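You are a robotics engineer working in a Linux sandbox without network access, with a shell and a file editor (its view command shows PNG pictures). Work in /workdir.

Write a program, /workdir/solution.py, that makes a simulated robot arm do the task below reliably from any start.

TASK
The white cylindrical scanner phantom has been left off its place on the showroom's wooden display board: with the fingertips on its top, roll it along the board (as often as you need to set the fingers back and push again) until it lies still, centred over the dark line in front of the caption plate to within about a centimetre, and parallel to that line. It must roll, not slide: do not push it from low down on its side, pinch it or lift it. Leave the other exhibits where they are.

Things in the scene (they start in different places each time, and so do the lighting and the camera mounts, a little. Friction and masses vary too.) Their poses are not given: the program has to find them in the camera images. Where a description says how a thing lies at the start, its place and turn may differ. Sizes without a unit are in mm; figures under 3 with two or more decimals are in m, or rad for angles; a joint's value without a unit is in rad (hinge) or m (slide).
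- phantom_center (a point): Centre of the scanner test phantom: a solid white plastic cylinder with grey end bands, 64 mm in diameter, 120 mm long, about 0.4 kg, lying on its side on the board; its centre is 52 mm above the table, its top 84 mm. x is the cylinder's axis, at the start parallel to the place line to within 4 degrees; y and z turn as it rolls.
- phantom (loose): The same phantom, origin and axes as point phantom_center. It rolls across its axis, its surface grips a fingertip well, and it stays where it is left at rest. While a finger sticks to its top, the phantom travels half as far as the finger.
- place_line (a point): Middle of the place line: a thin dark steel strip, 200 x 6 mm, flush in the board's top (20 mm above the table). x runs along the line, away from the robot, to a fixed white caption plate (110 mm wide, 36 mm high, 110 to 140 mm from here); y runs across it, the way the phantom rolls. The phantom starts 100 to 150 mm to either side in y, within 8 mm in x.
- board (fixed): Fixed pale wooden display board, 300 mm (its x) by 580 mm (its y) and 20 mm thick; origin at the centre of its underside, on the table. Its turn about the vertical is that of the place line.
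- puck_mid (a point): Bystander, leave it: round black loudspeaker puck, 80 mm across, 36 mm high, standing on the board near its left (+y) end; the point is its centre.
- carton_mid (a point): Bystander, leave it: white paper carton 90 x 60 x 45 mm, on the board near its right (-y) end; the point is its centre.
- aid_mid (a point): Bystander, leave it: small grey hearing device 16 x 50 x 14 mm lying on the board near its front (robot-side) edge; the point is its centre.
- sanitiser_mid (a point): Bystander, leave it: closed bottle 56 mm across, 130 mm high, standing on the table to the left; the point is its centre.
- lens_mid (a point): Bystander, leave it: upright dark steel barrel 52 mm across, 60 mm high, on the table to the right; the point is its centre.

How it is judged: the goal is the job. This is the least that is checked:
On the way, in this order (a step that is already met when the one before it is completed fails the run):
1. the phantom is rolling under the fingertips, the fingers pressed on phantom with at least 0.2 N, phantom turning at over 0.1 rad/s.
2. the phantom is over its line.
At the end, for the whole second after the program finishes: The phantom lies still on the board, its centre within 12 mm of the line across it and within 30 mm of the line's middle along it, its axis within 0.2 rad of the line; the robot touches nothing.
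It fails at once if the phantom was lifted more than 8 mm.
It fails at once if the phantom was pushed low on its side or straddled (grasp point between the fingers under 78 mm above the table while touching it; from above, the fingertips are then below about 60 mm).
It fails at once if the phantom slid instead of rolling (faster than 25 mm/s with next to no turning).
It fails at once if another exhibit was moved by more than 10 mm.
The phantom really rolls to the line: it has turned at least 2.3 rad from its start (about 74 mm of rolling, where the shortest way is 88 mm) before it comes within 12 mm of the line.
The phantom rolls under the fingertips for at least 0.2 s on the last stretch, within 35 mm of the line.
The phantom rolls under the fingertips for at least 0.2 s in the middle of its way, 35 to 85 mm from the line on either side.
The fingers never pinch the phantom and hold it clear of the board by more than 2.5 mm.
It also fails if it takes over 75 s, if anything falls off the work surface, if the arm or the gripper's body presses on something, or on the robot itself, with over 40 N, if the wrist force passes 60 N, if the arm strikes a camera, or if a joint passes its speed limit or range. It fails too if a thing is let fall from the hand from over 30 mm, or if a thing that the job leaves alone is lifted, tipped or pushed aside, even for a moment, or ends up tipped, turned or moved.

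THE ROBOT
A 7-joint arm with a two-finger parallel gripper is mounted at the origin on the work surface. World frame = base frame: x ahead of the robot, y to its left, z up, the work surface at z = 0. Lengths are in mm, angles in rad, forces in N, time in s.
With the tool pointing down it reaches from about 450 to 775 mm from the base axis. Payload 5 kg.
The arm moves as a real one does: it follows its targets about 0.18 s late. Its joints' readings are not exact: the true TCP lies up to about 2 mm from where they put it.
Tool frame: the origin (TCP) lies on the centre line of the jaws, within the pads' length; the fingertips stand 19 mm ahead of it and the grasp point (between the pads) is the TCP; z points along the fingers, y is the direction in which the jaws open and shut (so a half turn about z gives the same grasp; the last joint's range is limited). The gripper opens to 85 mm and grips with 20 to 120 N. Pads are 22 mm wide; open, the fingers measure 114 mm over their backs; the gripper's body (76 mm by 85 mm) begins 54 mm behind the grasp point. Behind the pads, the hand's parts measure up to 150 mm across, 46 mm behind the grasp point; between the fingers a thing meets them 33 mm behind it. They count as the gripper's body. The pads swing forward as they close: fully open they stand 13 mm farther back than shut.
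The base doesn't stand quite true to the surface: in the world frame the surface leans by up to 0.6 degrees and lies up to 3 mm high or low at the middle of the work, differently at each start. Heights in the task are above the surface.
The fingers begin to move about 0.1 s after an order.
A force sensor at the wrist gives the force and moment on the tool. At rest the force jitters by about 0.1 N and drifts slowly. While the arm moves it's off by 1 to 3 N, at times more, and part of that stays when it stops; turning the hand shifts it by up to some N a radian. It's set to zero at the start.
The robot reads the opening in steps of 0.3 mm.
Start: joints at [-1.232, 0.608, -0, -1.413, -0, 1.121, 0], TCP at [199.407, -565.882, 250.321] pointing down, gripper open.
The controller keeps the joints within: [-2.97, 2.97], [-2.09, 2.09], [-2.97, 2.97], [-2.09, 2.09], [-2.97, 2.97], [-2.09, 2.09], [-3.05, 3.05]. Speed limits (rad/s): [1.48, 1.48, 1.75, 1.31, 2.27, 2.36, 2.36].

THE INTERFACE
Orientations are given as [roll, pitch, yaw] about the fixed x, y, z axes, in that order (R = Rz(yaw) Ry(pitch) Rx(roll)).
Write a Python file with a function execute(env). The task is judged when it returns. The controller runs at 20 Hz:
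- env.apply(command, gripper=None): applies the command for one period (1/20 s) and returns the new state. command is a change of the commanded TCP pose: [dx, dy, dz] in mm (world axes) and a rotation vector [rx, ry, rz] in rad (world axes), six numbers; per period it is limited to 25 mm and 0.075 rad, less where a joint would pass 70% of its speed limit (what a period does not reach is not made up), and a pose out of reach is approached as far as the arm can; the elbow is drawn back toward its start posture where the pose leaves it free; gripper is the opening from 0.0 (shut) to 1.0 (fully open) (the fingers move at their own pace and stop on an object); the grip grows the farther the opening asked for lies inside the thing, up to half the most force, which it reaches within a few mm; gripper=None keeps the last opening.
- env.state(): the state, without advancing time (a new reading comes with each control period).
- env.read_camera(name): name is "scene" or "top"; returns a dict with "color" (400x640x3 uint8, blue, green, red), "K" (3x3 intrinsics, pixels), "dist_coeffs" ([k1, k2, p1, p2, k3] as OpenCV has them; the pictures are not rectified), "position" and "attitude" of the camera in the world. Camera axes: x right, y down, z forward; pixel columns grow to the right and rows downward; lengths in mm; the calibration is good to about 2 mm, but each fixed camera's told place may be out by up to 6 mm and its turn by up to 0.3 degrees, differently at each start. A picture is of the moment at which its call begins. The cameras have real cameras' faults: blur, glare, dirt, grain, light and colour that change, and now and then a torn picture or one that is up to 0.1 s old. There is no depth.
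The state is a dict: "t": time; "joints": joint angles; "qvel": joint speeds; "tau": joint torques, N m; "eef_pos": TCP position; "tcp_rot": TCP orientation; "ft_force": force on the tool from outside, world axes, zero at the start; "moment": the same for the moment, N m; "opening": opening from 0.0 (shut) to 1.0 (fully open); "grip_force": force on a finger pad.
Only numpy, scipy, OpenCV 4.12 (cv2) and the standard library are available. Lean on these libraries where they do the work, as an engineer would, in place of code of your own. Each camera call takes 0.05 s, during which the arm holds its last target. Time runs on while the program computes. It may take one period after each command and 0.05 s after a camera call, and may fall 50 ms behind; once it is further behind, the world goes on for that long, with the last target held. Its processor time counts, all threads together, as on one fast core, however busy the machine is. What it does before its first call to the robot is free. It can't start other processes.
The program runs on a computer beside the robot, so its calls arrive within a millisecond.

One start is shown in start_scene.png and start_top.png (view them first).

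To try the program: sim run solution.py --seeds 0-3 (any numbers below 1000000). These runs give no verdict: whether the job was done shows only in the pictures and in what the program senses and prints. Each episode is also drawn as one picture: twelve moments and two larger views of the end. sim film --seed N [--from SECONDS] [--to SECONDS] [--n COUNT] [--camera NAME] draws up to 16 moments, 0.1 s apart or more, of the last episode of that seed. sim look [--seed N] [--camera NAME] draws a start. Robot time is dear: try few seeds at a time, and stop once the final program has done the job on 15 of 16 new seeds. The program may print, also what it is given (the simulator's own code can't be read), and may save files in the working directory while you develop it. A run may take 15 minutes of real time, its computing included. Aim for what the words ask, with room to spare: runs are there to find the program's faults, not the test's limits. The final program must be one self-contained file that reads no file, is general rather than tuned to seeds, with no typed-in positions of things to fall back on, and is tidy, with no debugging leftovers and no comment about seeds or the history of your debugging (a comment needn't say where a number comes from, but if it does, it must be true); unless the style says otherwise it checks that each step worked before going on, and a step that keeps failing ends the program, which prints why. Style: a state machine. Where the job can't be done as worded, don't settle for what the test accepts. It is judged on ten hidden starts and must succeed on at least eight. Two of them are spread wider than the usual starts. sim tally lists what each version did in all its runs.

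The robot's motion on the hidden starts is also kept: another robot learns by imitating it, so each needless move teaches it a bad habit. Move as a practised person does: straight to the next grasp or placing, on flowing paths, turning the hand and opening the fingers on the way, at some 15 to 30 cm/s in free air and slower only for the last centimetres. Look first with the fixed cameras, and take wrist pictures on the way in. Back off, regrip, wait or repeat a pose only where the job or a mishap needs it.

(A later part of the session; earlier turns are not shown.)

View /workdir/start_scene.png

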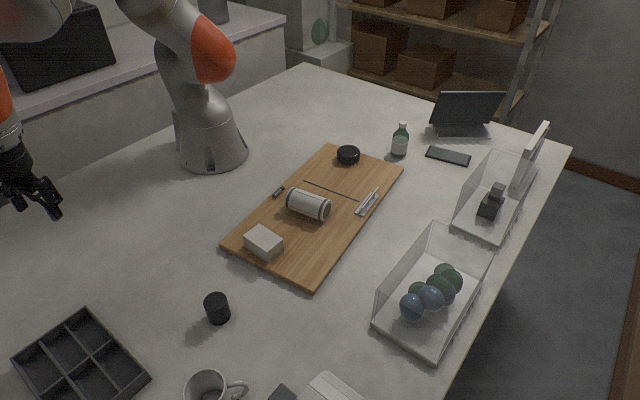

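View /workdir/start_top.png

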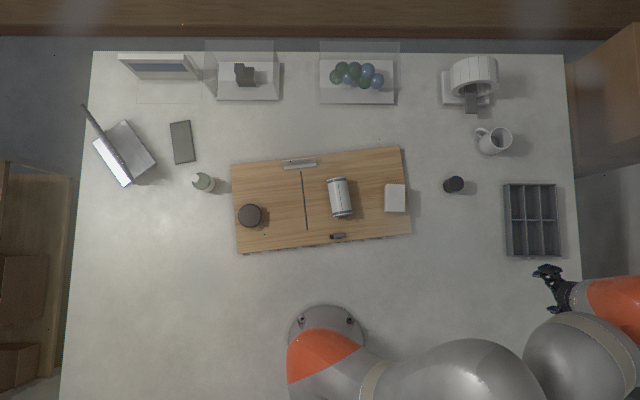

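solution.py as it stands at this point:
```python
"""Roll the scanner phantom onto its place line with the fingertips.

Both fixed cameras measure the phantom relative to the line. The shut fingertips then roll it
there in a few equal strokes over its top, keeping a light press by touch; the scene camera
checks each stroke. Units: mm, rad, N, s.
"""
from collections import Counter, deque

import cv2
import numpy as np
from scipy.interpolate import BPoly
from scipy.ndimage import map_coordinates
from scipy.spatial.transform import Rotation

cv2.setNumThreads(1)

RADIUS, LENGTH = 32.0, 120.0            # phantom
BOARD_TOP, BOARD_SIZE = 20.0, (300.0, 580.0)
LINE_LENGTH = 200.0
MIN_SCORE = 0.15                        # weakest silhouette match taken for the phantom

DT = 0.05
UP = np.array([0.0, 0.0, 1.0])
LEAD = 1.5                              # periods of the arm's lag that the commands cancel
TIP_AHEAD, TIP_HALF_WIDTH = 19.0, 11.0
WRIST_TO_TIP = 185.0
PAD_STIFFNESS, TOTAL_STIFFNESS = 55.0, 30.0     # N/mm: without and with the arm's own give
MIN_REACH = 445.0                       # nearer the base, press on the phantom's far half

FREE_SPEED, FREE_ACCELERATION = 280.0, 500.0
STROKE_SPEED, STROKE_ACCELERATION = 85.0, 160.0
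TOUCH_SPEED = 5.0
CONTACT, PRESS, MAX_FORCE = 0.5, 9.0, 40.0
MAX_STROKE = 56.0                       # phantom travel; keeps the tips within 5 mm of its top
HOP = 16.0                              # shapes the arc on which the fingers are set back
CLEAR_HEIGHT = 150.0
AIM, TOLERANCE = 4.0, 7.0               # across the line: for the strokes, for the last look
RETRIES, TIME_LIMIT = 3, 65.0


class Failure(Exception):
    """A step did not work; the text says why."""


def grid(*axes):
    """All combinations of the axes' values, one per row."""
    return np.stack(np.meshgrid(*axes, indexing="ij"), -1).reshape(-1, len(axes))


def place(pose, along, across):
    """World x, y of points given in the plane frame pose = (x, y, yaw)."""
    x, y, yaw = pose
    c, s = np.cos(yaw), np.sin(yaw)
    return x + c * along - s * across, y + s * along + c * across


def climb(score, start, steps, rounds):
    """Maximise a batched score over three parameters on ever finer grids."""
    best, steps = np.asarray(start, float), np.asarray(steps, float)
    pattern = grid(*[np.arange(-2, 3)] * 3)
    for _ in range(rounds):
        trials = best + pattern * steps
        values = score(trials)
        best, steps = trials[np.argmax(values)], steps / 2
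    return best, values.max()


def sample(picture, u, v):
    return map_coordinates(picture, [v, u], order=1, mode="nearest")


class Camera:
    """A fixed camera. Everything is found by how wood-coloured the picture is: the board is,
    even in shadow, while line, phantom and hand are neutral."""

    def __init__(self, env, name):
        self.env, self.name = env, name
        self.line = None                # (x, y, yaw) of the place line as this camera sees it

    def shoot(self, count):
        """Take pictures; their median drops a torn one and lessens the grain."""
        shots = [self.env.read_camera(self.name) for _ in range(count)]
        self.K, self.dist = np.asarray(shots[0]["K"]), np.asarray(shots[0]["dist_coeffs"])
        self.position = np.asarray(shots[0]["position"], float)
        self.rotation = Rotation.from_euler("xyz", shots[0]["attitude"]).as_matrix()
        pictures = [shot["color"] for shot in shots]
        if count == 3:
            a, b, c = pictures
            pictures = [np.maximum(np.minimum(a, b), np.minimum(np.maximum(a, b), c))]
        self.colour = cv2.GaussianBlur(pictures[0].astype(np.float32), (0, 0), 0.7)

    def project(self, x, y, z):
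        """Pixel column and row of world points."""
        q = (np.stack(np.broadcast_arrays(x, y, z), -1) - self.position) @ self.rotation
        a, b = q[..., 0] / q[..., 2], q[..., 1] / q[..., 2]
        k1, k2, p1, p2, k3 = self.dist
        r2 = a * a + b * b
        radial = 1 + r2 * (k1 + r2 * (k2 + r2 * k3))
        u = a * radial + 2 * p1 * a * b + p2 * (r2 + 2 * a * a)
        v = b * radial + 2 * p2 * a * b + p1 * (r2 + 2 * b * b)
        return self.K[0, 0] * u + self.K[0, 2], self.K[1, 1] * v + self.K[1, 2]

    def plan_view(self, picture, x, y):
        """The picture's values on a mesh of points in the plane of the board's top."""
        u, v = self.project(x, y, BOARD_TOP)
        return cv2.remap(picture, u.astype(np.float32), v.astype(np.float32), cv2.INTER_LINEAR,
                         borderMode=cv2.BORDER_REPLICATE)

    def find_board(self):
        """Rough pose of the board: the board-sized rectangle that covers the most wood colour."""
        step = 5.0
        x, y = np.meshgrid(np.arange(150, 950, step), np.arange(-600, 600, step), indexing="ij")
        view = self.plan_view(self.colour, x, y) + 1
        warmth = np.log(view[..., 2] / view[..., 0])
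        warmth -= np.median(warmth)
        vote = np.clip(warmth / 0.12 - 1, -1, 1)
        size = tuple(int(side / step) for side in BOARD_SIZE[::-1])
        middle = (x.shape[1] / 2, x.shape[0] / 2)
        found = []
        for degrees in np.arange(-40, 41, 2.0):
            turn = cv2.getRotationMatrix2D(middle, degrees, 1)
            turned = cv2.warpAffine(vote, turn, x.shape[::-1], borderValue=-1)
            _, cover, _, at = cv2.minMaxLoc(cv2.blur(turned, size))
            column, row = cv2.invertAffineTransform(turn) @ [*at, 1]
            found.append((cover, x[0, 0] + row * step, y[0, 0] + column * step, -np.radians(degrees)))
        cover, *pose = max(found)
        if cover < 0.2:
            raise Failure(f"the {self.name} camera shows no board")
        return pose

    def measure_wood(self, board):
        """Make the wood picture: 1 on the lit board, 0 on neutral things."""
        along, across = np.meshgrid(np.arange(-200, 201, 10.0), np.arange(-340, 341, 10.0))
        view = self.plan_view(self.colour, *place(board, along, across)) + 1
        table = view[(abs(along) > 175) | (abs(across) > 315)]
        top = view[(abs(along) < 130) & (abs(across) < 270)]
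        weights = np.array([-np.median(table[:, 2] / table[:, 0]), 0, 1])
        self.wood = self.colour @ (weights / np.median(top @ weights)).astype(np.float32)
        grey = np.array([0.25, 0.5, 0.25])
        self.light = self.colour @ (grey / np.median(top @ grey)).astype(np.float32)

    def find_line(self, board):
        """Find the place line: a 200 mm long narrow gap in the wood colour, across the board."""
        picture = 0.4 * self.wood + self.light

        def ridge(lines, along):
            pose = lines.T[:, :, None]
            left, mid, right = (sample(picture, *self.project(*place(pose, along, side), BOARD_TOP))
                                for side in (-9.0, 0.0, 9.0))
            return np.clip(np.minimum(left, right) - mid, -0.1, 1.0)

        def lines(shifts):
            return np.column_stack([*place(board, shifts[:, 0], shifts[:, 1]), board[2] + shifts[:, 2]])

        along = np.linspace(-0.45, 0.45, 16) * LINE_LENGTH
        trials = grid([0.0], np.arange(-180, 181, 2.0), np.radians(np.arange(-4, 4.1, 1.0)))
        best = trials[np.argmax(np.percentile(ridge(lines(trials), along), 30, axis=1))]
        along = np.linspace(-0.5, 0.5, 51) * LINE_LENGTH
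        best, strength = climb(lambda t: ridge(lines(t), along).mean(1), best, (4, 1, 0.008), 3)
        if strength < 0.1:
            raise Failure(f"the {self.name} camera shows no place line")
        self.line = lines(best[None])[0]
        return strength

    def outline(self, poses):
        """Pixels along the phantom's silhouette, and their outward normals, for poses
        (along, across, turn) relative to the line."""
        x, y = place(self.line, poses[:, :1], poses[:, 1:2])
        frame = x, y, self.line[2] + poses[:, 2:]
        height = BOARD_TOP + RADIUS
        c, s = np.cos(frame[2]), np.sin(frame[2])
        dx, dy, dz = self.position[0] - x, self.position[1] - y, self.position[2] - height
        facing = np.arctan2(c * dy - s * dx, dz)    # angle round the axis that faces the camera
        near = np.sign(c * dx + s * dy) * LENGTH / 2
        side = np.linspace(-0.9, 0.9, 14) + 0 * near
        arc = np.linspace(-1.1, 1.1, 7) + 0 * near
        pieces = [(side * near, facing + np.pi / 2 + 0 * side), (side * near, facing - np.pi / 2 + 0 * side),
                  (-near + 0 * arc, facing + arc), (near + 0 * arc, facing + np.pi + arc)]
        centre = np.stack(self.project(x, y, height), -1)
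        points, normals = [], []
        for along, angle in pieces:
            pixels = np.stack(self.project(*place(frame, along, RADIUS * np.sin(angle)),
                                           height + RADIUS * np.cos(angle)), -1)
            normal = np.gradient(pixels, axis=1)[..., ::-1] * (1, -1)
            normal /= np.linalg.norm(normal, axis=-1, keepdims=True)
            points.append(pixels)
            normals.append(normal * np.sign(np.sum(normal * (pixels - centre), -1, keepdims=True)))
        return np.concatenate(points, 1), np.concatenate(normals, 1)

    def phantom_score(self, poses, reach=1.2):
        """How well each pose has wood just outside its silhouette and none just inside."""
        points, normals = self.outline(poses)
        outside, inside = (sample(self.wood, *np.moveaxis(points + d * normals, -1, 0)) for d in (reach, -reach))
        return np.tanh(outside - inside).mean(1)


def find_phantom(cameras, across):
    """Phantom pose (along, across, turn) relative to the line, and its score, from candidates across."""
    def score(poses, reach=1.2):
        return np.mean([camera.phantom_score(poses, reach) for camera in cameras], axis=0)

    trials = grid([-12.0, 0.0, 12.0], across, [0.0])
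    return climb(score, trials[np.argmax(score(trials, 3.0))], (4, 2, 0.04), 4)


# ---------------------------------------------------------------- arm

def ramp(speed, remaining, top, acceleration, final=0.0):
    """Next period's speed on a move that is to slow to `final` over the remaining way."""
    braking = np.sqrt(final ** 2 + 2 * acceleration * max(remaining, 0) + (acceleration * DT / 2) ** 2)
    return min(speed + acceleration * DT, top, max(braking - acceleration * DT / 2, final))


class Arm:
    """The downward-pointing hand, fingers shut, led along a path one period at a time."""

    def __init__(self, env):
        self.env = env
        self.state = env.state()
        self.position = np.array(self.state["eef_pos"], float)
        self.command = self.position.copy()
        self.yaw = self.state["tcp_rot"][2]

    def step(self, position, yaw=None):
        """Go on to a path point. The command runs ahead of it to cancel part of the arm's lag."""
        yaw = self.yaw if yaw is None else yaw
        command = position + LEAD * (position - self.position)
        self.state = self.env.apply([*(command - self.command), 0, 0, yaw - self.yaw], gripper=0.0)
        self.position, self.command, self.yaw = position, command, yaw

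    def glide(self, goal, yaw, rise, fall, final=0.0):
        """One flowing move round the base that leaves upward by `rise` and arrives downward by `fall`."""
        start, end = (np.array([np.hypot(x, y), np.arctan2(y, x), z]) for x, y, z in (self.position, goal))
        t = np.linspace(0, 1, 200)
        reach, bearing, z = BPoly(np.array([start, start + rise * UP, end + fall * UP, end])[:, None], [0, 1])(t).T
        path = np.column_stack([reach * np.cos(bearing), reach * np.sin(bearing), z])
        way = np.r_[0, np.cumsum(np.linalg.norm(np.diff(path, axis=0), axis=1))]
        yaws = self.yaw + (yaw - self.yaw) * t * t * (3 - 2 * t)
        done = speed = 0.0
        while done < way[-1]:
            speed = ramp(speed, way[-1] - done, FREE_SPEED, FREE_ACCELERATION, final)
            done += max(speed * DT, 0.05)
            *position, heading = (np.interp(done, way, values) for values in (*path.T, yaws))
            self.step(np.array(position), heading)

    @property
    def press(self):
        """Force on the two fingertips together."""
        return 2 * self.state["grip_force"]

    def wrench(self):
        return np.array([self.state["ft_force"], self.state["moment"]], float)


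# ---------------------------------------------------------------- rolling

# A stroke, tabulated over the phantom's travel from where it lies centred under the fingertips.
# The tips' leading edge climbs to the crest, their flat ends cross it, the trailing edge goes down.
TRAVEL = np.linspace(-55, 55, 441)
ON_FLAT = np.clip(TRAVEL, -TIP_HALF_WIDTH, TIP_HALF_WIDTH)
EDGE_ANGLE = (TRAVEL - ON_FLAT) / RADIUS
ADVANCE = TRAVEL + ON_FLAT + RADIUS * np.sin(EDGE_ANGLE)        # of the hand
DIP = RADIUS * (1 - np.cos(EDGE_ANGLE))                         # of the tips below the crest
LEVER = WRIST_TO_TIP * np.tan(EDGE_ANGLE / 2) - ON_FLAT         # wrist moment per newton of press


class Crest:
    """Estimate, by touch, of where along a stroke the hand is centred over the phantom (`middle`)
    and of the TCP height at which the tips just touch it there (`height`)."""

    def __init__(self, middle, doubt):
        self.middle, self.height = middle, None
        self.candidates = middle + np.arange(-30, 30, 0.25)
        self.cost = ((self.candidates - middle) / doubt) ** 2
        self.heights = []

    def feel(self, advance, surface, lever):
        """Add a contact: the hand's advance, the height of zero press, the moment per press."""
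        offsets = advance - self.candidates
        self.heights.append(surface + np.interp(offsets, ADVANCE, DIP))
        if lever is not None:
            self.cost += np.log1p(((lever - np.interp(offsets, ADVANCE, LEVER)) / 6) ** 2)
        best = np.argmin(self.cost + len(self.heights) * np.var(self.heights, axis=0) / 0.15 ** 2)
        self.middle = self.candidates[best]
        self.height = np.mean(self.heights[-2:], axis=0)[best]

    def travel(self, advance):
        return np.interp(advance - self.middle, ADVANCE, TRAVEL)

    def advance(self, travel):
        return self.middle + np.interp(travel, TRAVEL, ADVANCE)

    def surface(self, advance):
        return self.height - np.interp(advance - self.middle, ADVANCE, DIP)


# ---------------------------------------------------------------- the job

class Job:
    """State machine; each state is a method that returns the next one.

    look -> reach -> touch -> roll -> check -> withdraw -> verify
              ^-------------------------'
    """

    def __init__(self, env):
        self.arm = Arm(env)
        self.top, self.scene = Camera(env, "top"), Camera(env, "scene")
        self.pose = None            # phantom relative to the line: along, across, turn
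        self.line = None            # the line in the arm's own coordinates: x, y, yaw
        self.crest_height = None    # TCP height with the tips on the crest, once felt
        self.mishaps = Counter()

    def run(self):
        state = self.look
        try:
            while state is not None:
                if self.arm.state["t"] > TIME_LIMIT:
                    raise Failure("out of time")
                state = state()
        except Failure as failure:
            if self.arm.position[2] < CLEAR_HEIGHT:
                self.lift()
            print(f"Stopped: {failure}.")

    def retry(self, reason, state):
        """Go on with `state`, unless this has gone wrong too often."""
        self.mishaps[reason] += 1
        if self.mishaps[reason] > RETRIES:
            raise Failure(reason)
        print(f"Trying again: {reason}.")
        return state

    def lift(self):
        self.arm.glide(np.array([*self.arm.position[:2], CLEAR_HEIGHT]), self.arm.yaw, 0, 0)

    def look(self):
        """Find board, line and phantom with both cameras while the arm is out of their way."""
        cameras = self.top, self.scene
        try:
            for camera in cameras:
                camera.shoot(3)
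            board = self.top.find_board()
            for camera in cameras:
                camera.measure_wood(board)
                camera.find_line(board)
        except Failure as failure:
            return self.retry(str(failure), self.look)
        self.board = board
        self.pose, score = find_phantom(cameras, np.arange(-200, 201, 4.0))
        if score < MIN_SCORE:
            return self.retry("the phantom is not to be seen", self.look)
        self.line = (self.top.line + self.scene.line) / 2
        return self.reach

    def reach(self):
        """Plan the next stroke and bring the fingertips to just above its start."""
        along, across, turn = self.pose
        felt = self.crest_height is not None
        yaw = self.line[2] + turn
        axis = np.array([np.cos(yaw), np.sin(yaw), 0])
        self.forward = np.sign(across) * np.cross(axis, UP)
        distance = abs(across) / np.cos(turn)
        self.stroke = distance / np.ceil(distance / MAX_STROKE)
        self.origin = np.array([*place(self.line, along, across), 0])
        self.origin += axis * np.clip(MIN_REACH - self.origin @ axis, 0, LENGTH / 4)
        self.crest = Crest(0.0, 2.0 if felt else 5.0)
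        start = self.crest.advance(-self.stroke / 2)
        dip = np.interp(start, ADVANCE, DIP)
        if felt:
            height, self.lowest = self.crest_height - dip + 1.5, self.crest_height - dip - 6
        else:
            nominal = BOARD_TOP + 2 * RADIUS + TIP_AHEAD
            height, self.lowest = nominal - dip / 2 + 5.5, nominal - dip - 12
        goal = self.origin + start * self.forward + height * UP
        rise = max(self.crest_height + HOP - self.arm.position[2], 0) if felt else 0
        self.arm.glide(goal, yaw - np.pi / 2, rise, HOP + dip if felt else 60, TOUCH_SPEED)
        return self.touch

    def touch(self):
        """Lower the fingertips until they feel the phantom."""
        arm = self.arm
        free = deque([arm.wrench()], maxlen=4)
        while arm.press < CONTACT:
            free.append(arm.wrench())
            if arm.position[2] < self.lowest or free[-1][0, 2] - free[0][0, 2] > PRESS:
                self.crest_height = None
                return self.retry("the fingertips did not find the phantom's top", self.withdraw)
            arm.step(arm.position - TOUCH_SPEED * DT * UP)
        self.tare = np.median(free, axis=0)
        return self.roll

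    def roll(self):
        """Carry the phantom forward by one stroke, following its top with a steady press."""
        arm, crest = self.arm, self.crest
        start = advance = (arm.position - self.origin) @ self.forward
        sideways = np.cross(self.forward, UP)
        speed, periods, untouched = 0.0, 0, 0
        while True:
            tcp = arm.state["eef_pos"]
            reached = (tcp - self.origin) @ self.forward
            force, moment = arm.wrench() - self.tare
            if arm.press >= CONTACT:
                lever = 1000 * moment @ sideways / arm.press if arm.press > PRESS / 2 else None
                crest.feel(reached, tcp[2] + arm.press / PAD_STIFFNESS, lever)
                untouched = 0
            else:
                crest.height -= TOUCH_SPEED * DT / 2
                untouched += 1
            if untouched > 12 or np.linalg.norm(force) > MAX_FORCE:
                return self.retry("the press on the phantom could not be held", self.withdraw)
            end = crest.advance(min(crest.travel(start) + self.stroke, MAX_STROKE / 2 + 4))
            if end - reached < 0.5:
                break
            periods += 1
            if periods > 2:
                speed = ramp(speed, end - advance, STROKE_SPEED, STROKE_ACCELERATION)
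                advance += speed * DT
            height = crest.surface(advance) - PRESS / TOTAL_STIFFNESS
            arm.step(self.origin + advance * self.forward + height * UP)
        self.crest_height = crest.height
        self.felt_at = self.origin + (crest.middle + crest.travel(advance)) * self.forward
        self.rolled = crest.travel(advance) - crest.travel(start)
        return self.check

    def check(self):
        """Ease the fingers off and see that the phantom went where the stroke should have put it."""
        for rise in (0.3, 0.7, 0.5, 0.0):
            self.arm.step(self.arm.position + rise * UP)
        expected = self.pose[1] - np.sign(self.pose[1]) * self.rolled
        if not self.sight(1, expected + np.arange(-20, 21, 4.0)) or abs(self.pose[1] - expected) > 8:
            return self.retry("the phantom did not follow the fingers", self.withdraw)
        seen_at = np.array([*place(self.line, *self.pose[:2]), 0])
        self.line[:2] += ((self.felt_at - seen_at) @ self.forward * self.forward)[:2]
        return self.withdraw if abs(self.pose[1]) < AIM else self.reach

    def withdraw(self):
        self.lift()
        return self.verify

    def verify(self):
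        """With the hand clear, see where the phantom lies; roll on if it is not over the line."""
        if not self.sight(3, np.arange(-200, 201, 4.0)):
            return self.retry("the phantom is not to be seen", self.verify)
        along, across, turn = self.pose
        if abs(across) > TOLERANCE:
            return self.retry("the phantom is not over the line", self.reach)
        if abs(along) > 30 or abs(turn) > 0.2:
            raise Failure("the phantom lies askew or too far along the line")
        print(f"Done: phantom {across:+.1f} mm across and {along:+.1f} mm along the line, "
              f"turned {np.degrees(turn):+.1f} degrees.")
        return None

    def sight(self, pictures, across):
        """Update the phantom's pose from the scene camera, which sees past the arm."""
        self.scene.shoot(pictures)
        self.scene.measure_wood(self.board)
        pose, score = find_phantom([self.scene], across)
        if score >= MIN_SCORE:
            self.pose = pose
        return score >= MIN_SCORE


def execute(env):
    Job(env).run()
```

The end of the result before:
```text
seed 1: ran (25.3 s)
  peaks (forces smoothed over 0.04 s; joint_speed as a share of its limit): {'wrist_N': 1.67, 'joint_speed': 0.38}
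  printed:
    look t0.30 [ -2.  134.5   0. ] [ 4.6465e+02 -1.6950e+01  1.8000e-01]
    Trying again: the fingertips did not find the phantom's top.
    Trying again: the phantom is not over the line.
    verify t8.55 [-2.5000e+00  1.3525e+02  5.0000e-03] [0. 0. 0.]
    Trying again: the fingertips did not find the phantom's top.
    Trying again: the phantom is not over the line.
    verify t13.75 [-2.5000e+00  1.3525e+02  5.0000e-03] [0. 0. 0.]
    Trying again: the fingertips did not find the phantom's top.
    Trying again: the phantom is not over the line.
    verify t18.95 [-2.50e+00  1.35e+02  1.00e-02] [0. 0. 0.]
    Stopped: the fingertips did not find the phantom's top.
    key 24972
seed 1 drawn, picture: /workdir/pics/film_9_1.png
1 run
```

```bash
cd /workdir; cat > pl.py <<'E'
import pickle,sys,numpy as np
np.set_printoptions(precision=2,suppress=True,linewidth=200)
log,ims=pickle.load(open('data/r%s.pkl'%sys.argv[1],'rb'))
t0,t1,n=map(float,sys.argv[2:5])
for i,l in enumerate(log):
    s=l['s']
    if t0<=s['t']<=t1 and i%n==0:
        B=np.array([np.cross(l['f'],[0,0,1]),l['f'],[0,0,1]]);T=l['tare'] if l['tare'] is not None else np.zeros((2,3))
        P=2*s['grip_force'];M=B@(s['moment']-T[1])*1000
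        print('%.2f'%s['t'],l['tag'][:5],B@(l['pos']-l['o']),B@(s['eef_pos']-l['o']),'F',B@(s['ft_force']-T[0]),'P %.1f lev %.1f mid %.1f h %.2f'%(P,M[0]/max(P,1),l['mid'],l['h'] or 0))
E
python3 pl.py 24972 0 9 4
```

View /workdir/pics/film_9_1.png

```text
0.35 reach [355.02 628.67 250.32] [354.96 628.66 250.32] F [ 0.29 -0.03  0.23] P 0.0 lev 2.7 mid 0.0 h 0.00
0.55 reach [343.21 624.75 249.23] [347.2  626.13 249.59] F [ 0.51 -0.54  0.72] P 0.0 lev 10.3 mid 0.0 h 0.00
0.75 reach [312.89 613.41 246.3 ] [321.17 616.88 247.1 ] F [ 0.45 -0.26 -1.91] P 0.0 lev 19.4 mid 0.0 h 0.00
0.95 reach [266.29 592.07 241.48] [277.76 598.33 242.71] F [-0.1   0.12 -0.02] P 0.0 lev 19.3 mid 0.0 h 0.00
1.15 reach [217.99 564.3  236.01] [228.87 571.88 237.33] F [ 1.37  0.65 -1.81] P 0.0 lev 1.6 mid 0.0 h 0.00
1.35 reach [172.65 531.98 230.28] [182.7  540.6  231.66] F [0.01 0.09 0.59] P 0.0 lev 13.7 mid 0.0 h 0.00
1.55 reach [130.75 495.35 224.29] [139.88 504.93 225.73] F [-0.2  -0.8   0.22] P 0.0 lev 9.8 mid 0.0 h 0.00
1.75 reach [ 92.76 454.73 218.01] [100.85 465.18 219.52] F [ 0.26 -0.47 -0.74] P 0.0 lev 4.0 mid 0.0 h 0.00
1.95 reach [ 59.12 410.47 211.41] [ 66.09 421.7  212.99] F [-1.88 -0.58 -0.73] P 0.0 lev 4.2 mid 0.0 h 0.00
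2.15 reach [ 30.27 363.01 204.44] [ 36.02 374.9  206.11] F [-1.03 -1.7  -0.53] P 0.0 lev 1.4 mid 0.0 h 0.00
2.35 reach [  6.61 312.83 197.04] [ 11.04 325.25 198.81] F [-0.66 -0.48  0.7 ] P 0.0 lev 8.1 mid 0.0 h 0.00
2.55 reach [-11.54 260.47 189.14] [ -8.49 273.27 191.03] F [-0.47 -0.53 -0.85] P 0.0 lev 6.6 mid 0.0 h 0.00
2.75 reach [-23.86 206.55 180.6 ] [-22.24 219.58 182.65] F [-0.32  0.42  1.88] P 0.0 lev 3.1 mid 0.0 h 0.00
2.95 reach [-30.12 151.72 171.25] [-29.99 164.82 173.5 ] F [1.42 0.42 0.52] P 0.0 lev 4.9 mid 0.0 h 0.00
3.15 reach [-30.17  96.74 160.76] [-31.55 109.71 163.3 ] F [-0.83 -0.06  0.79] P 0.0 lev -5.7 mid 0.0 h 0.00
3.35 reach [-24.    42.49 148.5 ] [-26.86  55.11 151.5 ] F [ 1.13  0.75 -0.57] P 0.0 lev -4.9 mid 0.0 h 0.00
3.55 reach [-12.66  -6.87 133.72] [-16.38   3.63 137.21] F [ 0.16 -1.76 -0.93] P 0.0 lev -53.6 mid 0.0 h 0.00
3.75 reach [ -2.99 -36.59 119.11] [ -5.45 -31.01 122.5 ] F [-1.37 -1.31 -0.27] P 0.0 lev -67.5 mid 0.0 h 0.00
3.95 reach [ -0.01 -44.57 107.84] [ -0.38 -43.93 109.92] F [ 0.91 -0.67 -1.87] P 0.0 lev -34.1 mid 0.0 h 0.00
4.15 touch [ -0.   -44.59 106.74] [  0.01 -44.6  106.99] F [-0.21 -0.23 -0.16] P 0.0 lev -7.7 mid 0.0 h 0.00
4.35 touch [ -0.   -44.59 105.74] [ -0.   -44.6  105.98] F [ 0.27 -0.53  0.11] P 0.0 lev -2.6 mid 0.0 h 0.00
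4.55 touch [ -0.   -44.59 104.74] [  0.01 -44.6  104.98] F [-0.11 -0.18 -0.11] P 0.0 lev -5.3 mid 0.0 h 0.00
4.75 touch [ -0.   -44.59 103.74] [ -0.   -44.59 103.99] F [-0.1  -0.43  0.23] P 0.0 lev -3.7 mid 0.0 h 0.00
4.95 touch [ -0.   -44.59 102.74] [  0.   -44.59 102.98] F [0.08 0.21 0.17] P 0.0 lev 1.7 mid 0.0 h 0.00
5.15 touch [ -0.   -44.59 101.74] [  0.   -44.59 101.98] F [-0.19 -0.2   0.65] P 0.0 lev 6.1 mid 0.0 h 0.00
5.35 touch [ -0.   -44.59 100.74] [  0.   -44.59 100.98] F [-0.06 -0.18  0.35] P 0.0 lev -0.8 mid 0.0 h 0.00
5.55 touch [ -0.   -44.59  99.74] [  0.01 -44.59  99.98] F [-0.21 -0.15  0.48] P 0.0 lev 6.6 mid 0.0 h 0.00
5.75 touch [ -0.   -44.59  98.74] [  0.01 -44.59  98.98] F [-0.01 -0.5   0.33] P 0.0 lev 6.1 mid 0.0 h 0.00
5.95 touch [ -0.   -44.59  97.74] [  0.   -44.59  97.98] F [ 0.45 -0.43  0.03] P 0.0 lev 1.4 mid 0.0 h 0.00
6.15 touch [ -0.   -44.59  96.74] [  0.   -44.59  96.98] F [ 0.18 -0.35  0.11] P 0.0 lev 8.1 mid 0.0 h 0.00
6.35 touch [ -0.   -44.59  95.74] [  0.   -44.59  95.98] F [ 0.62 -0.24 -0.17] P 0.0 lev 1.0 mid 0.0 h 0.00
6.55 touch [ -0.   -44.59  94.74] [  0.01 -44.59  94.98] F [-0.19 -0.52  0.17] P 0.0 lev -2.4 mid 0.0 h 0.00
6.75 touch [ -0.   -44.59  93.74] [  0.01 -44.59  93.98] F [-0.24 -0.27  0.27] P 0.0 lev 1.5 mid 0.0 h 0.00
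6.95 touch [ -0.   -44.59  92.74] [  0.   -44.59  92.98] F [-0.19 -0.56  0.2 ] P 0.0 lev 3.1 mid 0.0 h 0.00
7.15 touch [ -0.   -44.59  91.74] [  0.01 -44.59  91.98] F [-0.16 -0.3   0.33] P 0.0 lev 5.5 mid 0.0 h 0.00
7.35 touch [ -0.   -44.59  90.74] [  0.   -44.59  90.98] F [0.41 0.15 0.3 ] P 0.0 lev 3.5 mid 0.0 h 0.00
7.55 touch [ -0.   -44.59  89.74] [  0.01 -44.6   89.98] F [ 0.37 -0.07  0.22] P 0.0 lev 7.1 mid 0.0 h 0.00
7.75 withd [ -0.   -44.59  88.74] [  0.01 -44.59  89.01] F [-0.11  0.26  0.15] P 0.0 lev 4.2 mid 0.0 h 0.00
7.95 withd [ -0.   -44.59 101.24] [  0.08 -44.57  97.08] F [-1.1   0.02 -0.4 ] P 0.0 lev 7.1 mid 0.0 h 0.00
8.15 withd [ -0.   -44.59 131.24] [ -0.22 -44.62 123.8 ] F [-0.49  0.66  0.66] P 0.0 lev 3.1 mid 0.0 h 0.00
8.35 withd [ -0.   -44.59 148.75] [ -0.26 -44.62 145.73] F [ 0.63 -0.24  0.88] P 0.0 lev -1.7 mid 0.0 h 0.00
8.70 reach [ -0.35 -44.35 151.08] [ -0.61 -44.07 150.83] F [ 0.09 -0.06  1.34] P 0.0 lev 2.0 mid 0.0 h 0.00
8.90 reach [ -0.04 -44.78 128.59] [ -0.39 -44.75 135.14] F [ 0.73  0.44 -0.5 ] P 0.0 lev 2.2 mid 0.0 h 0.00
```

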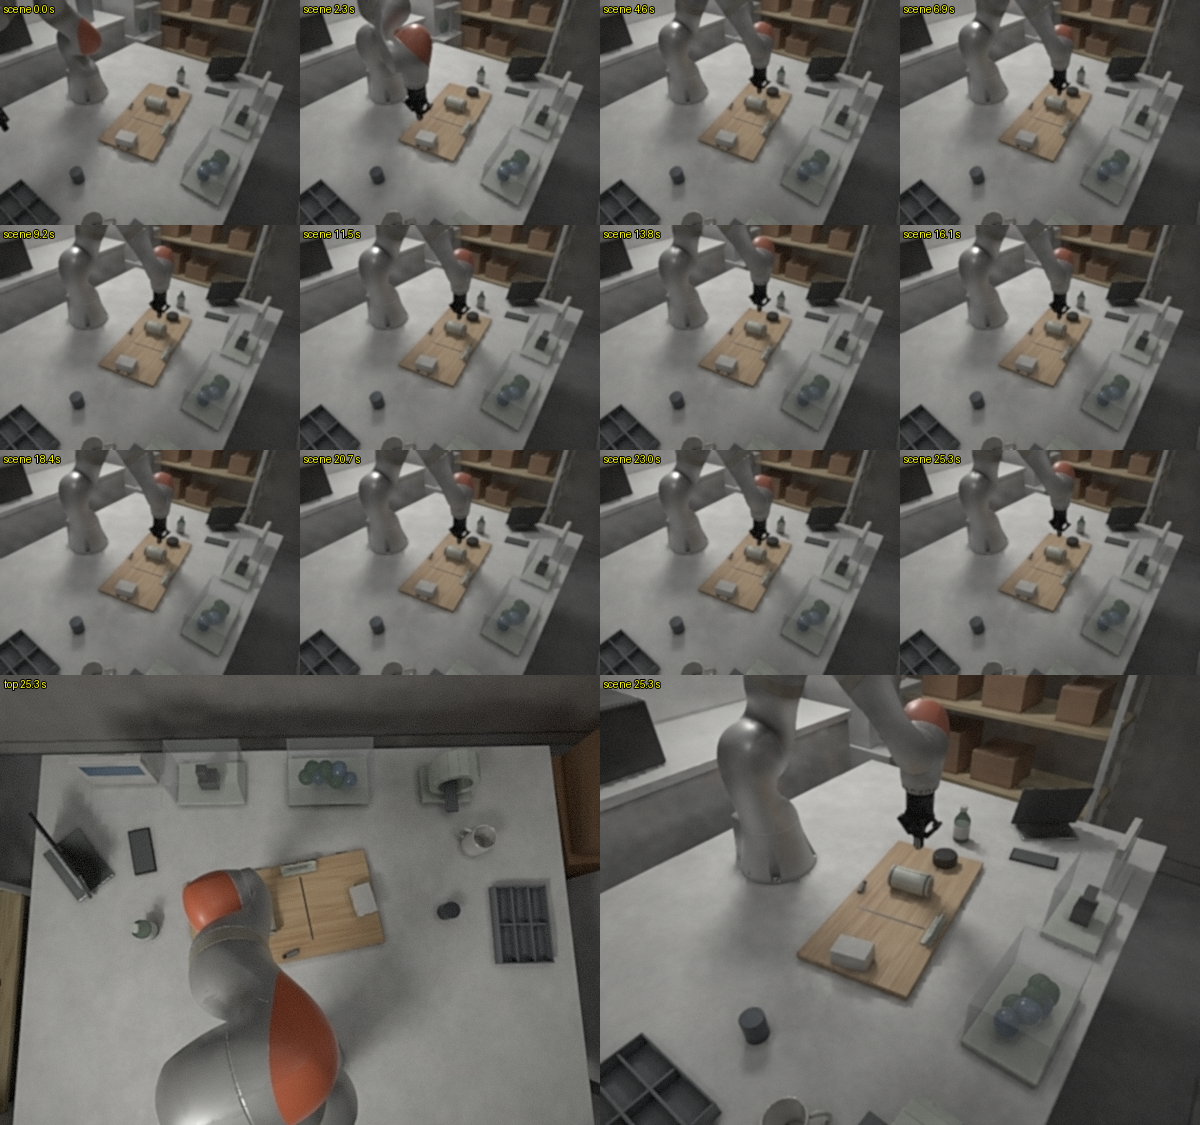

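```bash
cd /workdir; sed -i 's/Crest(0.0, 2.0/Crest(self.stroke \/ 2, 2.0/' solution.py; sed -i '2a np.set_printoptions(suppress=True)' dev.py; sim run dev.py --seeds 1; python3 pl.py 24972 4.6 11 1
```

```text
seed 1: ran (16.95 s)
  peaks (forces smoothed over 0.04 s; joint_speed as a share of its limit): {'wrist_N': 28.43, 'joint_speed': 0.38}
  printed:
    look t0.30 [ -2.  134.5   0. ] [464.65 -16.95   0.18]
       roll 44.8/44.8 mid 37.9 h 101.5 land 7.3 press 0.0..22.0 touch 2.55s roll 1.70s
    check t8.35 [-2.    88.654  0.025] [ 1.1 -6.2  0. ]
       roll 44.4/44.3 mid 24.7 h 101.3 land 6.3 press 0.0..22.3 touch 0.80s roll 1.70s
    check t11.70 [ 0.5  39.3   0.04] [-0.8  3.8  0. ]
       roll 39.3/39.3 mid 26.9 h 101.3 land 6.9 press 0.0..27.4 touch 0.75s roll 1.60s
    check t14.90 [ 3.    -2.276  0.035] [ 0.3 -1.2  0. ]
    Done: phantom -0.8 mm across and +2.0 mm along the line, turned +1.7 degrees.
    verify t15.65 [ 2.   -0.75  0.03] [0. 0. 0.]
    key 24972
seed 1 drawn, picture: /workdir/pics/film_10_1.png
1 run
4.60 touch [  0.   -22.18 105.  ] [  0.   -22.18 105.24] F [-0.1  -0.02 -0.07] P 0.0 lev -3.5 mid 22.4 h 0.00
4.65 touch [  0.   -22.18 104.75] [  0.   -22.18 104.99] F [0.07 0.25 0.12] P 0.0 lev 2.7 mid 22.4 h 0.00
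4.70 touch [  0.   -22.18 104.5 ] [  0.   -22.17 104.74] F [ 0.25  0.06 -0.19] P 0.0 lev -3.2 mid 22.4 h 0.00
4.75 touch [  0.   -22.18 104.25] [ -0.   -22.18 104.49] F [-0.1  -0.41  0.19] P 0.0 lev -3.1 mid 22.4 h 0.00
4.80 touch [  0.   -22.18 104.  ] [ -0.   -22.18 104.24] F [-0.18 -0.43  0.34] P 0.0 lev 5.4 mid 22.4 h 0.00
4.85 touch [  0.   -22.18 103.75] [  0.01 -22.18 103.99] F [-0.33 -0.21  0.37] P 0.0 lev 11.9 mid 22.4 h 0.00
4.90 touch [  0.   -22.18 103.5 ] [  0.   -22.18 103.74] F [ 0.05 -0.17  0.55] P 0.0 lev 4.5 mid 22.4 h 0.00
4.95 touch [  0.   -22.18 103.25] [  0.   -22.18 103.49] F [0.08 0.19 0.2 ] P 0.0 lev 1.7 mid 22.4 h 0.00
5.00 touch [  0.   -22.18 103.  ] [  0.01 -22.18 103.24] F [0.26 0.26 0.36] P 0.0 lev 6.6 mid 22.4 h 0.00
5.05 touch [  0.   -22.18 102.75] [  0.   -22.18 102.99] F [ 0.16 -0.12  0.31] P 0.0 lev 3.9 mid 22.4 h 0.00
5.10 touch [  0.   -22.18 102.5 ] [  0.   -22.18 102.74] F [-0.15 -0.4   0.12] P 0.0 lev 0.7 mid 22.4 h 0.00
5.15 touch [  0.   -22.18 102.25] [  0.   -22.17 102.49] F [-0.18 -0.19  0.71] P 0.0 lev 6.5 mid 22.4 h 0.00
5.20 touch [  0.   -22.18 102.  ] [  0.01 -22.18 102.24] F [-0.14 -0.4   0.48] P 0.0 lev 3.8 mid 22.4 h 0.00
5.25 touch [  0.   -22.18 101.75] [  0.01 -22.18 101.99] F [-0.07 -0.56  0.08] P 0.0 lev 3.2 mid 22.4 h 0.00
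5.30 touch [  0.   -22.18 101.5 ] [  0.   -22.18 101.74] F [-0.08 -0.24  0.47] P 0.0 lev 4.8 mid 22.4 h 0.00
5.35 touch [  0.   -22.18 101.25] [  0.   -22.17 101.49] F [-0.05 -0.17  0.29] P 0.0 lev -1.4 mid 22.4 h 0.00
5.40 touch [  0.   -22.18 101.  ] [  0.   -22.18 101.24] F [-0.02 -0.09  0.42] P 0.0 lev 2.9 mid 22.4 h 0.00
5.45 touch [  0.   -22.18 100.75] [  0.   -22.17 100.99] F [ 0.06 -0.05  0.43] P 0.0 lev 8.6 mid 22.4 h 0.00
5.50 touch [  0.   -22.18 100.5 ] [  0.   -22.18 100.74] F [0.03 0.05 0.36] P 0.0 lev 2.3 mid 22.4 h 0.00
5.55 touch [  0.   -22.18 100.25] [  0.01 -22.17 100.49] F [-0.22 -0.14  0.45] P 0.0 lev 6.3 mid 22.4 h 0.00
5.60 touch [  0.   -22.18 100.  ] [  0.01 -22.18 100.24] F [ 0.22 -0.43  0.3 ] P 0.0 lev 8.9 mid 22.4 h 0.00
5.65 touch [  0.   -22.18  99.75] [  0.   -22.18  99.99] F [ 0.18 -0.25  0.05] P 0.0 lev 4.7 mid 22.4 h 0.00
5.70 touch [  0.   -22.18  99.5 ] [  0.01 -22.18  99.74] F [ 0.23 -0.14  0.15] P 0.0 lev 6.5 mid 22.4 h 0.00
5.75 touch [  0.   -22.18  99.25] [  0.01 -22.17  99.49] F [-0.01 -0.49  0.35] P 0.0 lev 6.5 mid 22.4 h 0.00
5.80 touch [  0.   -22.18  99.  ] [  0.01 -22.17  99.24] F [ 0.05 -0.02  0.36] P 0.0 lev 3.7 mid 22.4 h 0.00
5.85 touch [  0.   -22.18  98.75] [  0.   -22.18  98.99] F [ 0.17 -0.08  0.28] P 0.0 lev 7.7 mid 22.4 h 0.00
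5.90 touch [  0.   -22.18  98.5 ] [  0.   -22.17  98.74] F [ 0.29 -0.33  0.27] P 0.0 lev 5.0 mid 22.4 h 0.00
5.95 touch [  0.   -22.18  98.25] [  0.   -22.17  98.49] F [ 0.45 -0.45  0.03] P 0.0 lev 0.9 mid 22.4 h 0.00
6.00 touch [  0.   -22.18  98.  ] [ -0.   -22.18  98.24] F [0.9  0.01 0.41] P 0.0 lev 2.1 mid 22.4 h 0.00
6.05 touch [  0.   -22.18  97.75] [  0.01 -22.18  97.99] F [ 0.08 -0.12  0.32] P 0.0 lev -2.4 mid 22.4 h 0.00
6.10 touch [  0.   -22.18  97.5 ] [  0.01 -22.17  97.74] F [ 0.2  -0.38  0.37] P 0.0 lev -1.6 mid 22.4 h 0.00
6.15 touch [  0.   -22.18  97.25] [  0.   -22.18  97.49] F [ 0.17 -0.35  0.14] P 0.0 lev 8.1 mid 22.4 h 0.00
6.20 touch [  0.   -22.18  97.  ] [  0.   -22.18  97.24] F [ 0.42 -0.57  0.29] P 0.0 lev 0.6 mid 22.4 h 0.00
6.25 touch [  0.   -22.18  96.75] [  0.   -22.17  96.99] F [ 0.32 -0.59  0.33] P 0.0 lev 6.1 mid 22.4 h 0.00
6.30 touch [  0.   -22.18  96.5 ] [  0.   -22.18  96.74] F [ 0.34 -0.37 -0.11] P 0.0 lev -5.4 mid 22.4 h 0.00
6.35 touch [  0.   -22.18  96.25] [  0.   -22.18  96.49] F [ 0.61 -0.26 -0.23] P 0.0 lev 0.7 mid 22.4 h 0.00
6.40 touch [  0.   -22.18  96.  ] [  0.   -22.18  96.25] F [ 0.67 -0.89  1.93] P 1.6 lev -46.7 mid 22.4 h 0.00
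6.45 roll [  0.   -22.18  95.75] [ -0.02 -22.23  96.04] F [ 0.64 -1.41  5.06] P 5.2 lev -56.2 mid 22.4 h 98.29
6.50 roll [  0.   -22.18  95.98] [ -0.04 -22.27  96.  ] F [ 0.77 -1.5   5.62] P 5.7 lev -57.5 mid 23.7 h 98.46
6.55 roll [  0.   -22.18  95.91] [ -0.04 -22.27  96.02] F [ 0.66 -1.64  5.2 ] P 5.3 lev -61.1 mid 24.9 h 98.63
6.60 roll [ -0.   -21.78  95.91] [ -0.05 -22.07  96.02] F [ 0.68 -2.    5.99] P 6.2 lev -60.7 mid 26.4 h 98.93
6.65 roll [  0.   -20.98  96.08] [ -0.04 -21.68  96.09] F [ 0.87 -2.38  7.27] P 7.3 lev -60.9 mid 27.9 h 99.26
6.70 roll [  0.   -19.78  96.34] [ -0.04 -20.88  96.27] F [ 2.08 -2.13  8.82] P 8.5 lev -58.9 mid 29.7 h 99.65
6.75 roll [ -0.   -18.18  96.71] [ -0.06 -19.69  96.57] F [ 1.18 -2.84  9.54] P 9.6 lev -56.8 mid 40.9 h 102.86
6.80 roll [ -0.   -16.18  97.63] [ -0.06 -18.07  97.09] F [ 0.95 -2.59  6.39] P 7.3 lev -54.1 mid 34.4 h 100.86
6.85 roll [  0.   -13.78  97.84] [ -0.08 -16.02  97.6 ] F [ 0.84 -2.68  7.03] P 7.7 lev -51.3 mid 36.2 h 101.35
6.90 roll [ -0.   -10.98  98.55] [ -0.1  -13.6   98.13] F [ 0.79 -2.11  7.88] P 8.6 lev -47.0 mid 36.2 h 101.37
6.95 roll [ 0.   -7.78 99.17] [ -0.12 -10.77  98.73] F [ 1.57 -2.49  8.69] P 8.3 lev -40.2 mid 35.7 h 101.24
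7.00 roll [-0.   -4.18 99.69] [-0.17 -7.55 99.32] F [ 0.25 -1.7   8.94] P 9.0 lev -38.9 mid 35.7 h 101.24
7.05 roll [  0.    -0.18 100.19] [-0.22 -3.94 99.88] F [ 0.06 -1.9  10.84] P 11.6 lev -32.5 mid 35.7 h 101.25
7.10 roll [ -0.     4.07 100.59] [ -0.26   0.02 100.39] F [ 1.74 -2.5  14.68] P 14.4 lev -24.8 mid 35.9 h 101.32
7.15 roll [ -0.     8.32 100.9 ] [ -0.3    4.17 100.83] F [ 1.63 -3.07 17.17] P 17.2 lev -18.0 mid 36.2 h 101.41
7.20 roll [  0.    12.57 101.1 ] [ -0.34   8.41 101.18] F [ 2.63 -1.71 19.21] P 19.6 lev -11.5 mid 36.4 h 101.51
7.25 roll [  0.    16.82 101.21] [ -0.37  12.67 101.42] F [ 2.67 -0.89 21.23] P 21.7 lev -6.1 mid 36.7 h 101.63
7.30 roll [ -0.    21.07 101.33] [ -0.38  16.94 101.59] F [ 2.65  0.4  21.24] P 22.0 lev -1.2 mid 37.2 h 101.77
7.35 roll [ -0.    25.32 101.47] [ -0.4   21.23 101.73] F [ 2.78  0.49 19.41] P 19.1 lev 2.4 mid 37.4 h 101.91
7.40 roll [  0.    29.57 101.61] [ -0.39  25.5  101.82] F [ 0.62  0.56 13.61] P 13.6 lev 1.4 mid 37.7 h 102.03
7.45 roll [  0.    33.82 101.73] [ -0.39  29.75 101.88] F [-0.86 -0.08 10.09] P 9.4 lev -1.0 mid 37.9 h 102.07
7.50 roll [ -0.    38.07 101.77] [ -0.39  34.01 101.92] F [-1.32  0.4   7.91] P 7.0 lev -2.3 mid 37.9 h 102.06
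7.55 roll [ -0.    42.32 101.76] [ -0.4   38.25 101.93] F [-1.28  0.8   6.2 ] P 6.3 lev -4.7 mid 38.2 h 102.05
7.60 roll [ -0.    46.5  101.75] [ -0.42  42.48 101.93] F [-2.06  0.17  5.76] P 6.3 lev -7.1 mid 38.2 h 102.05
7.65 roll [ -0.    50.28 101.75] [ -0.43  46.53 101.93] F [-1.98  1.33  5.33] P 5.2 lev -1.9 mid 38.2 h 102.05
7.70 roll [ -0.    53.66 101.75] [ -0.42  50.27 101.91] F [-2.51  1.04  3.32] P 3.0 lev 5.2 mid 38.2 h 102.04
7.75 roll [ -0.    56.64 101.74] [ -0.35  53.62 101.86] F [-1.38  1.6   2.17] P 1.2 lev 22.1 mid 38.2 h 102.00
7.80 roll [  0.    59.22 101.7 ] [ -0.18  56.58 101.78] F [-0.06  0.72  1.08] P 0.2 lev 20.8 mid 38.2 h 101.92
7.85 roll [  0.    61.4  101.62] [ -0.07  59.14 101.69] F [ 0.06 -0.17 -0.09] P 0.0 lev 15.2 mid 38.2 h 101.80
7.90 roll [  0.    63.18 101.46] [ -0.06  61.3  101.59] F [-0.29  0.62  0.1 ] P 0.0 lev 22.9 mid 38.2 h 101.67
7.95 roll [ -0.    64.56 101.3 ] [ -0.04  63.06 101.45] F [-1.12  0.85  0.48] P 0.0 lev 25.0 mid 38.2 h 101.55
8.00 roll [ -0.    65.54 101.14] [ -0.02  64.43 101.29] F [-0.56  0.45  0.42] P 0.0 lev 20.5 mid 38.2 h 101.42
8.05 roll [  0.    66.12 100.99] [ -0.01  65.39 101.14] F [-0.19  0.34 -0.03] P 0.2 lev 73.7 mid 38.2 h 101.30
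8.10 roll [  0.    66.3  100.85] [ -0.01  65.96 100.99] F [-0.27  0.5   1.01] P 0.7 lev 37.6 mid 38.2 h 101.17
8.15 check [  0.    66.3  100.73] [ -0.02  66.2  100.88] F [-0.53  0.47  1.92] P 1.7 lev 30.7 mid 37.9 h 101.52
8.20 check [  0.    66.3  101.03] [  0.02  66.28 100.92] F [-0.68 -0.    0.8 ] P 1.1 lev 25.4 mid 37.9 h 101.52
8.25 check [  0.    66.3  101.73] [  0.02  66.29 101.25] F [-0.17 -0.11 -0.14] P 0.0 lev -1.7 mid 37.9 h 101.52
8.30 check [  0.    66.3  102.23] [  0.02  66.3  101.73] F [-0.14  0.08  0.66] P 0.0 lev 4.7 mid 37.9 h 101.52
8.40 reach [  0.35  14.18 102.23] [  0.35  14.15 102.2 ] F [-0.56  0.43 -0.16] P 0.0 lev 4.9 mid 22.2 h 0.00
8.45 reach [  0.35  14.1  103.47] [  0.39  14.13 102.71] F [-0.7   0.48 -1.22] P 0.0 lev 11.7 mid 22.2 h 0.00
8.50 reach [  0.32  13.42 105.87] [  0.42  13.84 104.1 ] F [-0.56  1.06 -0.93] P 0.0 lev 42.7 mid 22.2 h 0.00
8.55 reach [  0.22  11.29 108.93] [  0.36  12.75 106.38] F [-0.15  1.05 -0.35] P 0.0 lev 71.9 mid 22.2 h 0.00
8.60 reach [  0.06   7.21 111.77] [  0.19  10.28 109.08] F [-0.08  0.69 -0.56] P 0.0 lev 82.2 mid 22.2 h 0.00
8.65 reach [ -0.1    1.3  113.75] [ -0.05   6.12 111.55] F [-0.12  1.82  0.4 ] P 0.0 lev 77.5 mid 22.2 h 0.00
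8.70 reach [ -0.2   -6.16 114.34] [ -0.31   0.27 113.2 ] F [-0.58  1.29  0.26] P 0.0 lev 37.2 mid 22.2 h 0.00
8.75 reach [ -0.18 -12.8  113.26] [ -0.51  -6.36 113.54] F [-1.07 -0.05  1.19] P 0.0 lev -32.7 mid 22.2 h 0.00
8.80 reach [ -0.11 -17.73 110.9 ] [ -0.49 -12.41 112.49] F [-0.61 -0.23  0.73] P 0.0 lev -61.2 mid 22.2 h 0.00
8.85 reach [ -0.04 -20.63 107.84] [ -0.4  -17.01 110.34] F [-0.64 -0.51  0.68] P 0.0 lev -78.5 mid 22.2 h 0.00
8.90 reach [ -0.01 -21.73 105.07] [ -0.25 -19.86 107.7 ] F [ 0.19 -0.44 -1.04] P 0.0 lev -69.5 mid 22.2 h 0.00
8.95 reach [ -0.   -21.94 103.34] [ -0.1  -21.21 105.36] F [-0.12 -0.5  -1.51] P 0.0 lev -44.6 mid 22.2 h 0.00
9.00 touch [  0.   -21.94 103.02] [  0.01 -21.68 103.91] F [-0.36  0.2  -0.97] P 0.0 lev -14.6 mid 22.2 h 0.00
9.05 touch [  0.   -21.94 102.77] [  0.03 -21.88 103.21] F [-0.89  0.39 -0.48] P 0.0 lev -4.3 mid 22.2 h 0.00
9.10 touch [  0.   -21.94 102.52] [  0.02 -21.94 102.82] F [-0.49  0.69 -0.18] P 0.0 lev 3.5 mid 22.2 h 0.00
9.15 touch [  0.   -21.94 102.27] [  0.01 -21.95 102.52] F [-0.67  0.7   0.38] P 0.0 lev -0.2 mid 22.2 h 0.00
9.20 touch [  0.   -21.94 102.02] [  0.   -21.95 102.26] F [-0.71  0.52  0.31] P 0.0 lev 12.7 mid 22.2 h 0.00
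9.25 touch [  0.   -21.94 101.77] [  0.   -21.95 102.01] F [-0.86  0.38  0.12] P 0.0 lev 2.0 mid 22.2 h 0.00
9.30 touch [  0.   -21.94 101.52] [  0.   -21.95 101.76] F [-0.67  0.1   0.19] P 0.0 lev -5.5 mid 22.2 h 0.00
9.35 touch [  0.   -21.94 101.27] [  0.   -21.95 101.51] F [-0.34  0.34  0.25] P 0.0 lev 8.5 mid 22.2 h 0.00
9.40 touch [  0.   -21.94 101.02] [  0.   -21.95 101.26] F [-0.35  0.18 -0.18] P 0.0 lev -2.2 mid 22.2 h 0.00
9.45 touch [  0.   -21.94 100.77] [  0.   -21.95 101.01] F [-0.36  0.35  0.18] P 0.0 lev 5.5 mid 22.2 h 0.00
9.50 touch [  0.   -21.94 100.52] [ -0.   -21.95 100.76] F [-0.58  0.4  -0.08] P 0.0 lev 6.6 mid 22.2 h 0.00
9.55 touch [  0.   -21.94 100.27] [  0.   -21.94 100.51] F [-0.73  0.11  0.22] P 0.0 lev 3.1 mid 22.2 h 0.00
9.60 touch [  0.   -21.94 100.02] [  0.   -21.95 100.26] F [-0.62  0.08  0.32] P 0.0 lev 1.7 mid 22.2 h 0.00
9.65 touch [  0.   -21.94  99.77] [  0.01 -21.94 100.01] F [-0.63  0.44  0.29] P 0.0 lev 9.6 mid 22.2 h 0.00
9.70 touch [  0.   -21.94  99.52] [  0.01 -21.94  99.76] F [-0.71  0.27  0.55] P 0.1 lev 14.4 mid 22.2 h 0.00
9.75 touch [  0.   -21.94  99.27] [ -0.   -21.95  99.51] F [-0.39 -0.08  2.25] P 1.6 lev -24.4 mid 22.2 h 0.00
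9.80 roll [  0.   -21.94  99.02] [ -0.03 -21.97  99.31] F [ 1.12 -0.7   4.73] P 4.5 lev -35.0 mid 22.2 h 101.47
9.85 roll [  0.   -21.94  99.24] [ -0.03 -21.99  99.26] F [ 1.3  -1.01  5.15] P 5.1 lev -35.7 mid 22.7 h 101.49
9.90 roll [  0.   -21.94  99.17] [ -0.04 -21.99  99.27] F [ 1.32 -0.98  4.86] P 4.9 lev -38.8 mid 22.9 h 101.44
9.95 roll [ -0.   -21.54  99.15] [ -0.04 -21.8   99.26] F [ 1.49 -1.23  5.28] P 5.6 lev -41.0 mid 23.4 h 101.52
10.00 roll [  0.   -20.74  99.28] [ -0.02 -21.38  99.31] F [ 1.33 -1.62  5.78] P 6.3 lev -42.0 mid 23.7 h 101.55
10.05 roll [  0.   -19.54  99.48] [ -0.02 -20.58  99.43] F [ 1.1  -1.71  7.13] P 6.9 lev -40.5 mid 23.9 h 101.57
10.10 roll [ -0.   -17.94  99.72] [ -0.02 -19.36  99.62] F [ 1.48 -1.62  7.27] P 7.7 lev -37.4 mid 24.2 h 101.61
10.15 roll [  0.   -15.94 100.02] [ -0.01 -17.75  99.88] F [ 2.01 -1.62  8.95] P 8.5 lev -34.2 mid 24.2 h 101.60
10.20 roll [  0.   -13.54 100.33] [  0.   -15.73 100.17] F [ 2.29 -2.    9.69] P 9.5 lev -32.2 mid 24.2 h 101.59
10.25 roll [ -0.   -10.74 100.64] [  0.01 -13.32 100.48] F [ 3.21 -1.86 10.75] P 10.8 lev -28.2 mid 24.2 h 101.60
10.30 roll [ -0.    -7.54 100.93] [  0.03 -10.5  100.78] F [ 3.01 -1.09 11.81] P 12.3 lev -23.4 mid 24.2 h 101.61
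10.35 roll [ -0.    -3.94 101.16] [  0.05  -7.28 101.07] F [ 4.68 -1.22 14.39] P 14.3 lev -17.9 mid 24.2 h 101.63
10.40 roll [  0.     0.06 101.31] [  0.07  -3.66 101.31] F [ 5.65 -1.49 16.45] P 17.0 lev -12.0 mid 24.4 h 101.68
10.45 roll [ -0.     4.31 101.38] [  0.11   0.31 101.48] F [ 7.15 -1.48 21.11] P 20.2 lev -6.7 mid 24.7 h 101.75
10.50 roll [  0.     8.56 101.45] [  0.16   4.49 101.6 ] F [ 7.72 -0.73 21.79] P 22.3 lev -2.4 mid 25.2 h 101.84
10.55 roll [ -0.    12.81 101.54] [  0.14   8.73 101.71] F [ 7.32  0.46 19.27] P 20.2 lev 0.7 mid 25.4 h 101.95
10.60 roll [  0.    17.06 101.65] [  0.08  12.99 101.78] F [ 4.42 -0.04 14.55] P 15.4 lev -1.0 mid 25.7 h 102.04
10.65 roll [  0.    21.31 101.74] [  0.06  17.24 101.83] F [ 4.64 -0.02 11.23] P 11.9 lev -2.7 mid 25.9 h 102.07
10.70 roll [ -0.    25.56 101.77] [  0.06  21.49 101.86] F [ 4.5   0.06 10.17] P 10.1 lev -5.2 mid 25.9 h 102.05
10.75 roll [  0.    29.81 101.75] [  0.07  25.73 101.86] F [ 4.21 -0.34  8.87] P 9.9 lev -7.7 mid 25.9 h 102.04
10.80 roll [ -0.    34.06 101.74] [  0.06  29.98 101.86] F [ 4.61 -0.99  9.24] P 9.8 lev -8.9 mid 26.2 h 102.04
10.85 roll [  0.    38.31 101.74] [  0.07  34.24 101.84] F [ 4.13 -1.09  7.95] P 7.7 lev -7.3 mid 26.2 h 102.04
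10.90 roll [ -0.    42.56 101.74] [  0.05  38.48 101.81] F [ 2.54 -0.18  4.3 ] P 4.0 lev -4.0 mid 26.2 h 102.01
10.95 roll [  0.    46.71 101.71] [  0.03  42.69 101.75] F [ 0.55 -0.4   1.07] P 0.6 lev 1.7 mid 25.9 h 101.93
11.00 roll [  0.    50.47 101.6 ] [ -0.07  46.73 101.69] F [ 0.24  1.08 -0.12] P 0.0 lev 3.6 mid 25.9 h 101.82
```

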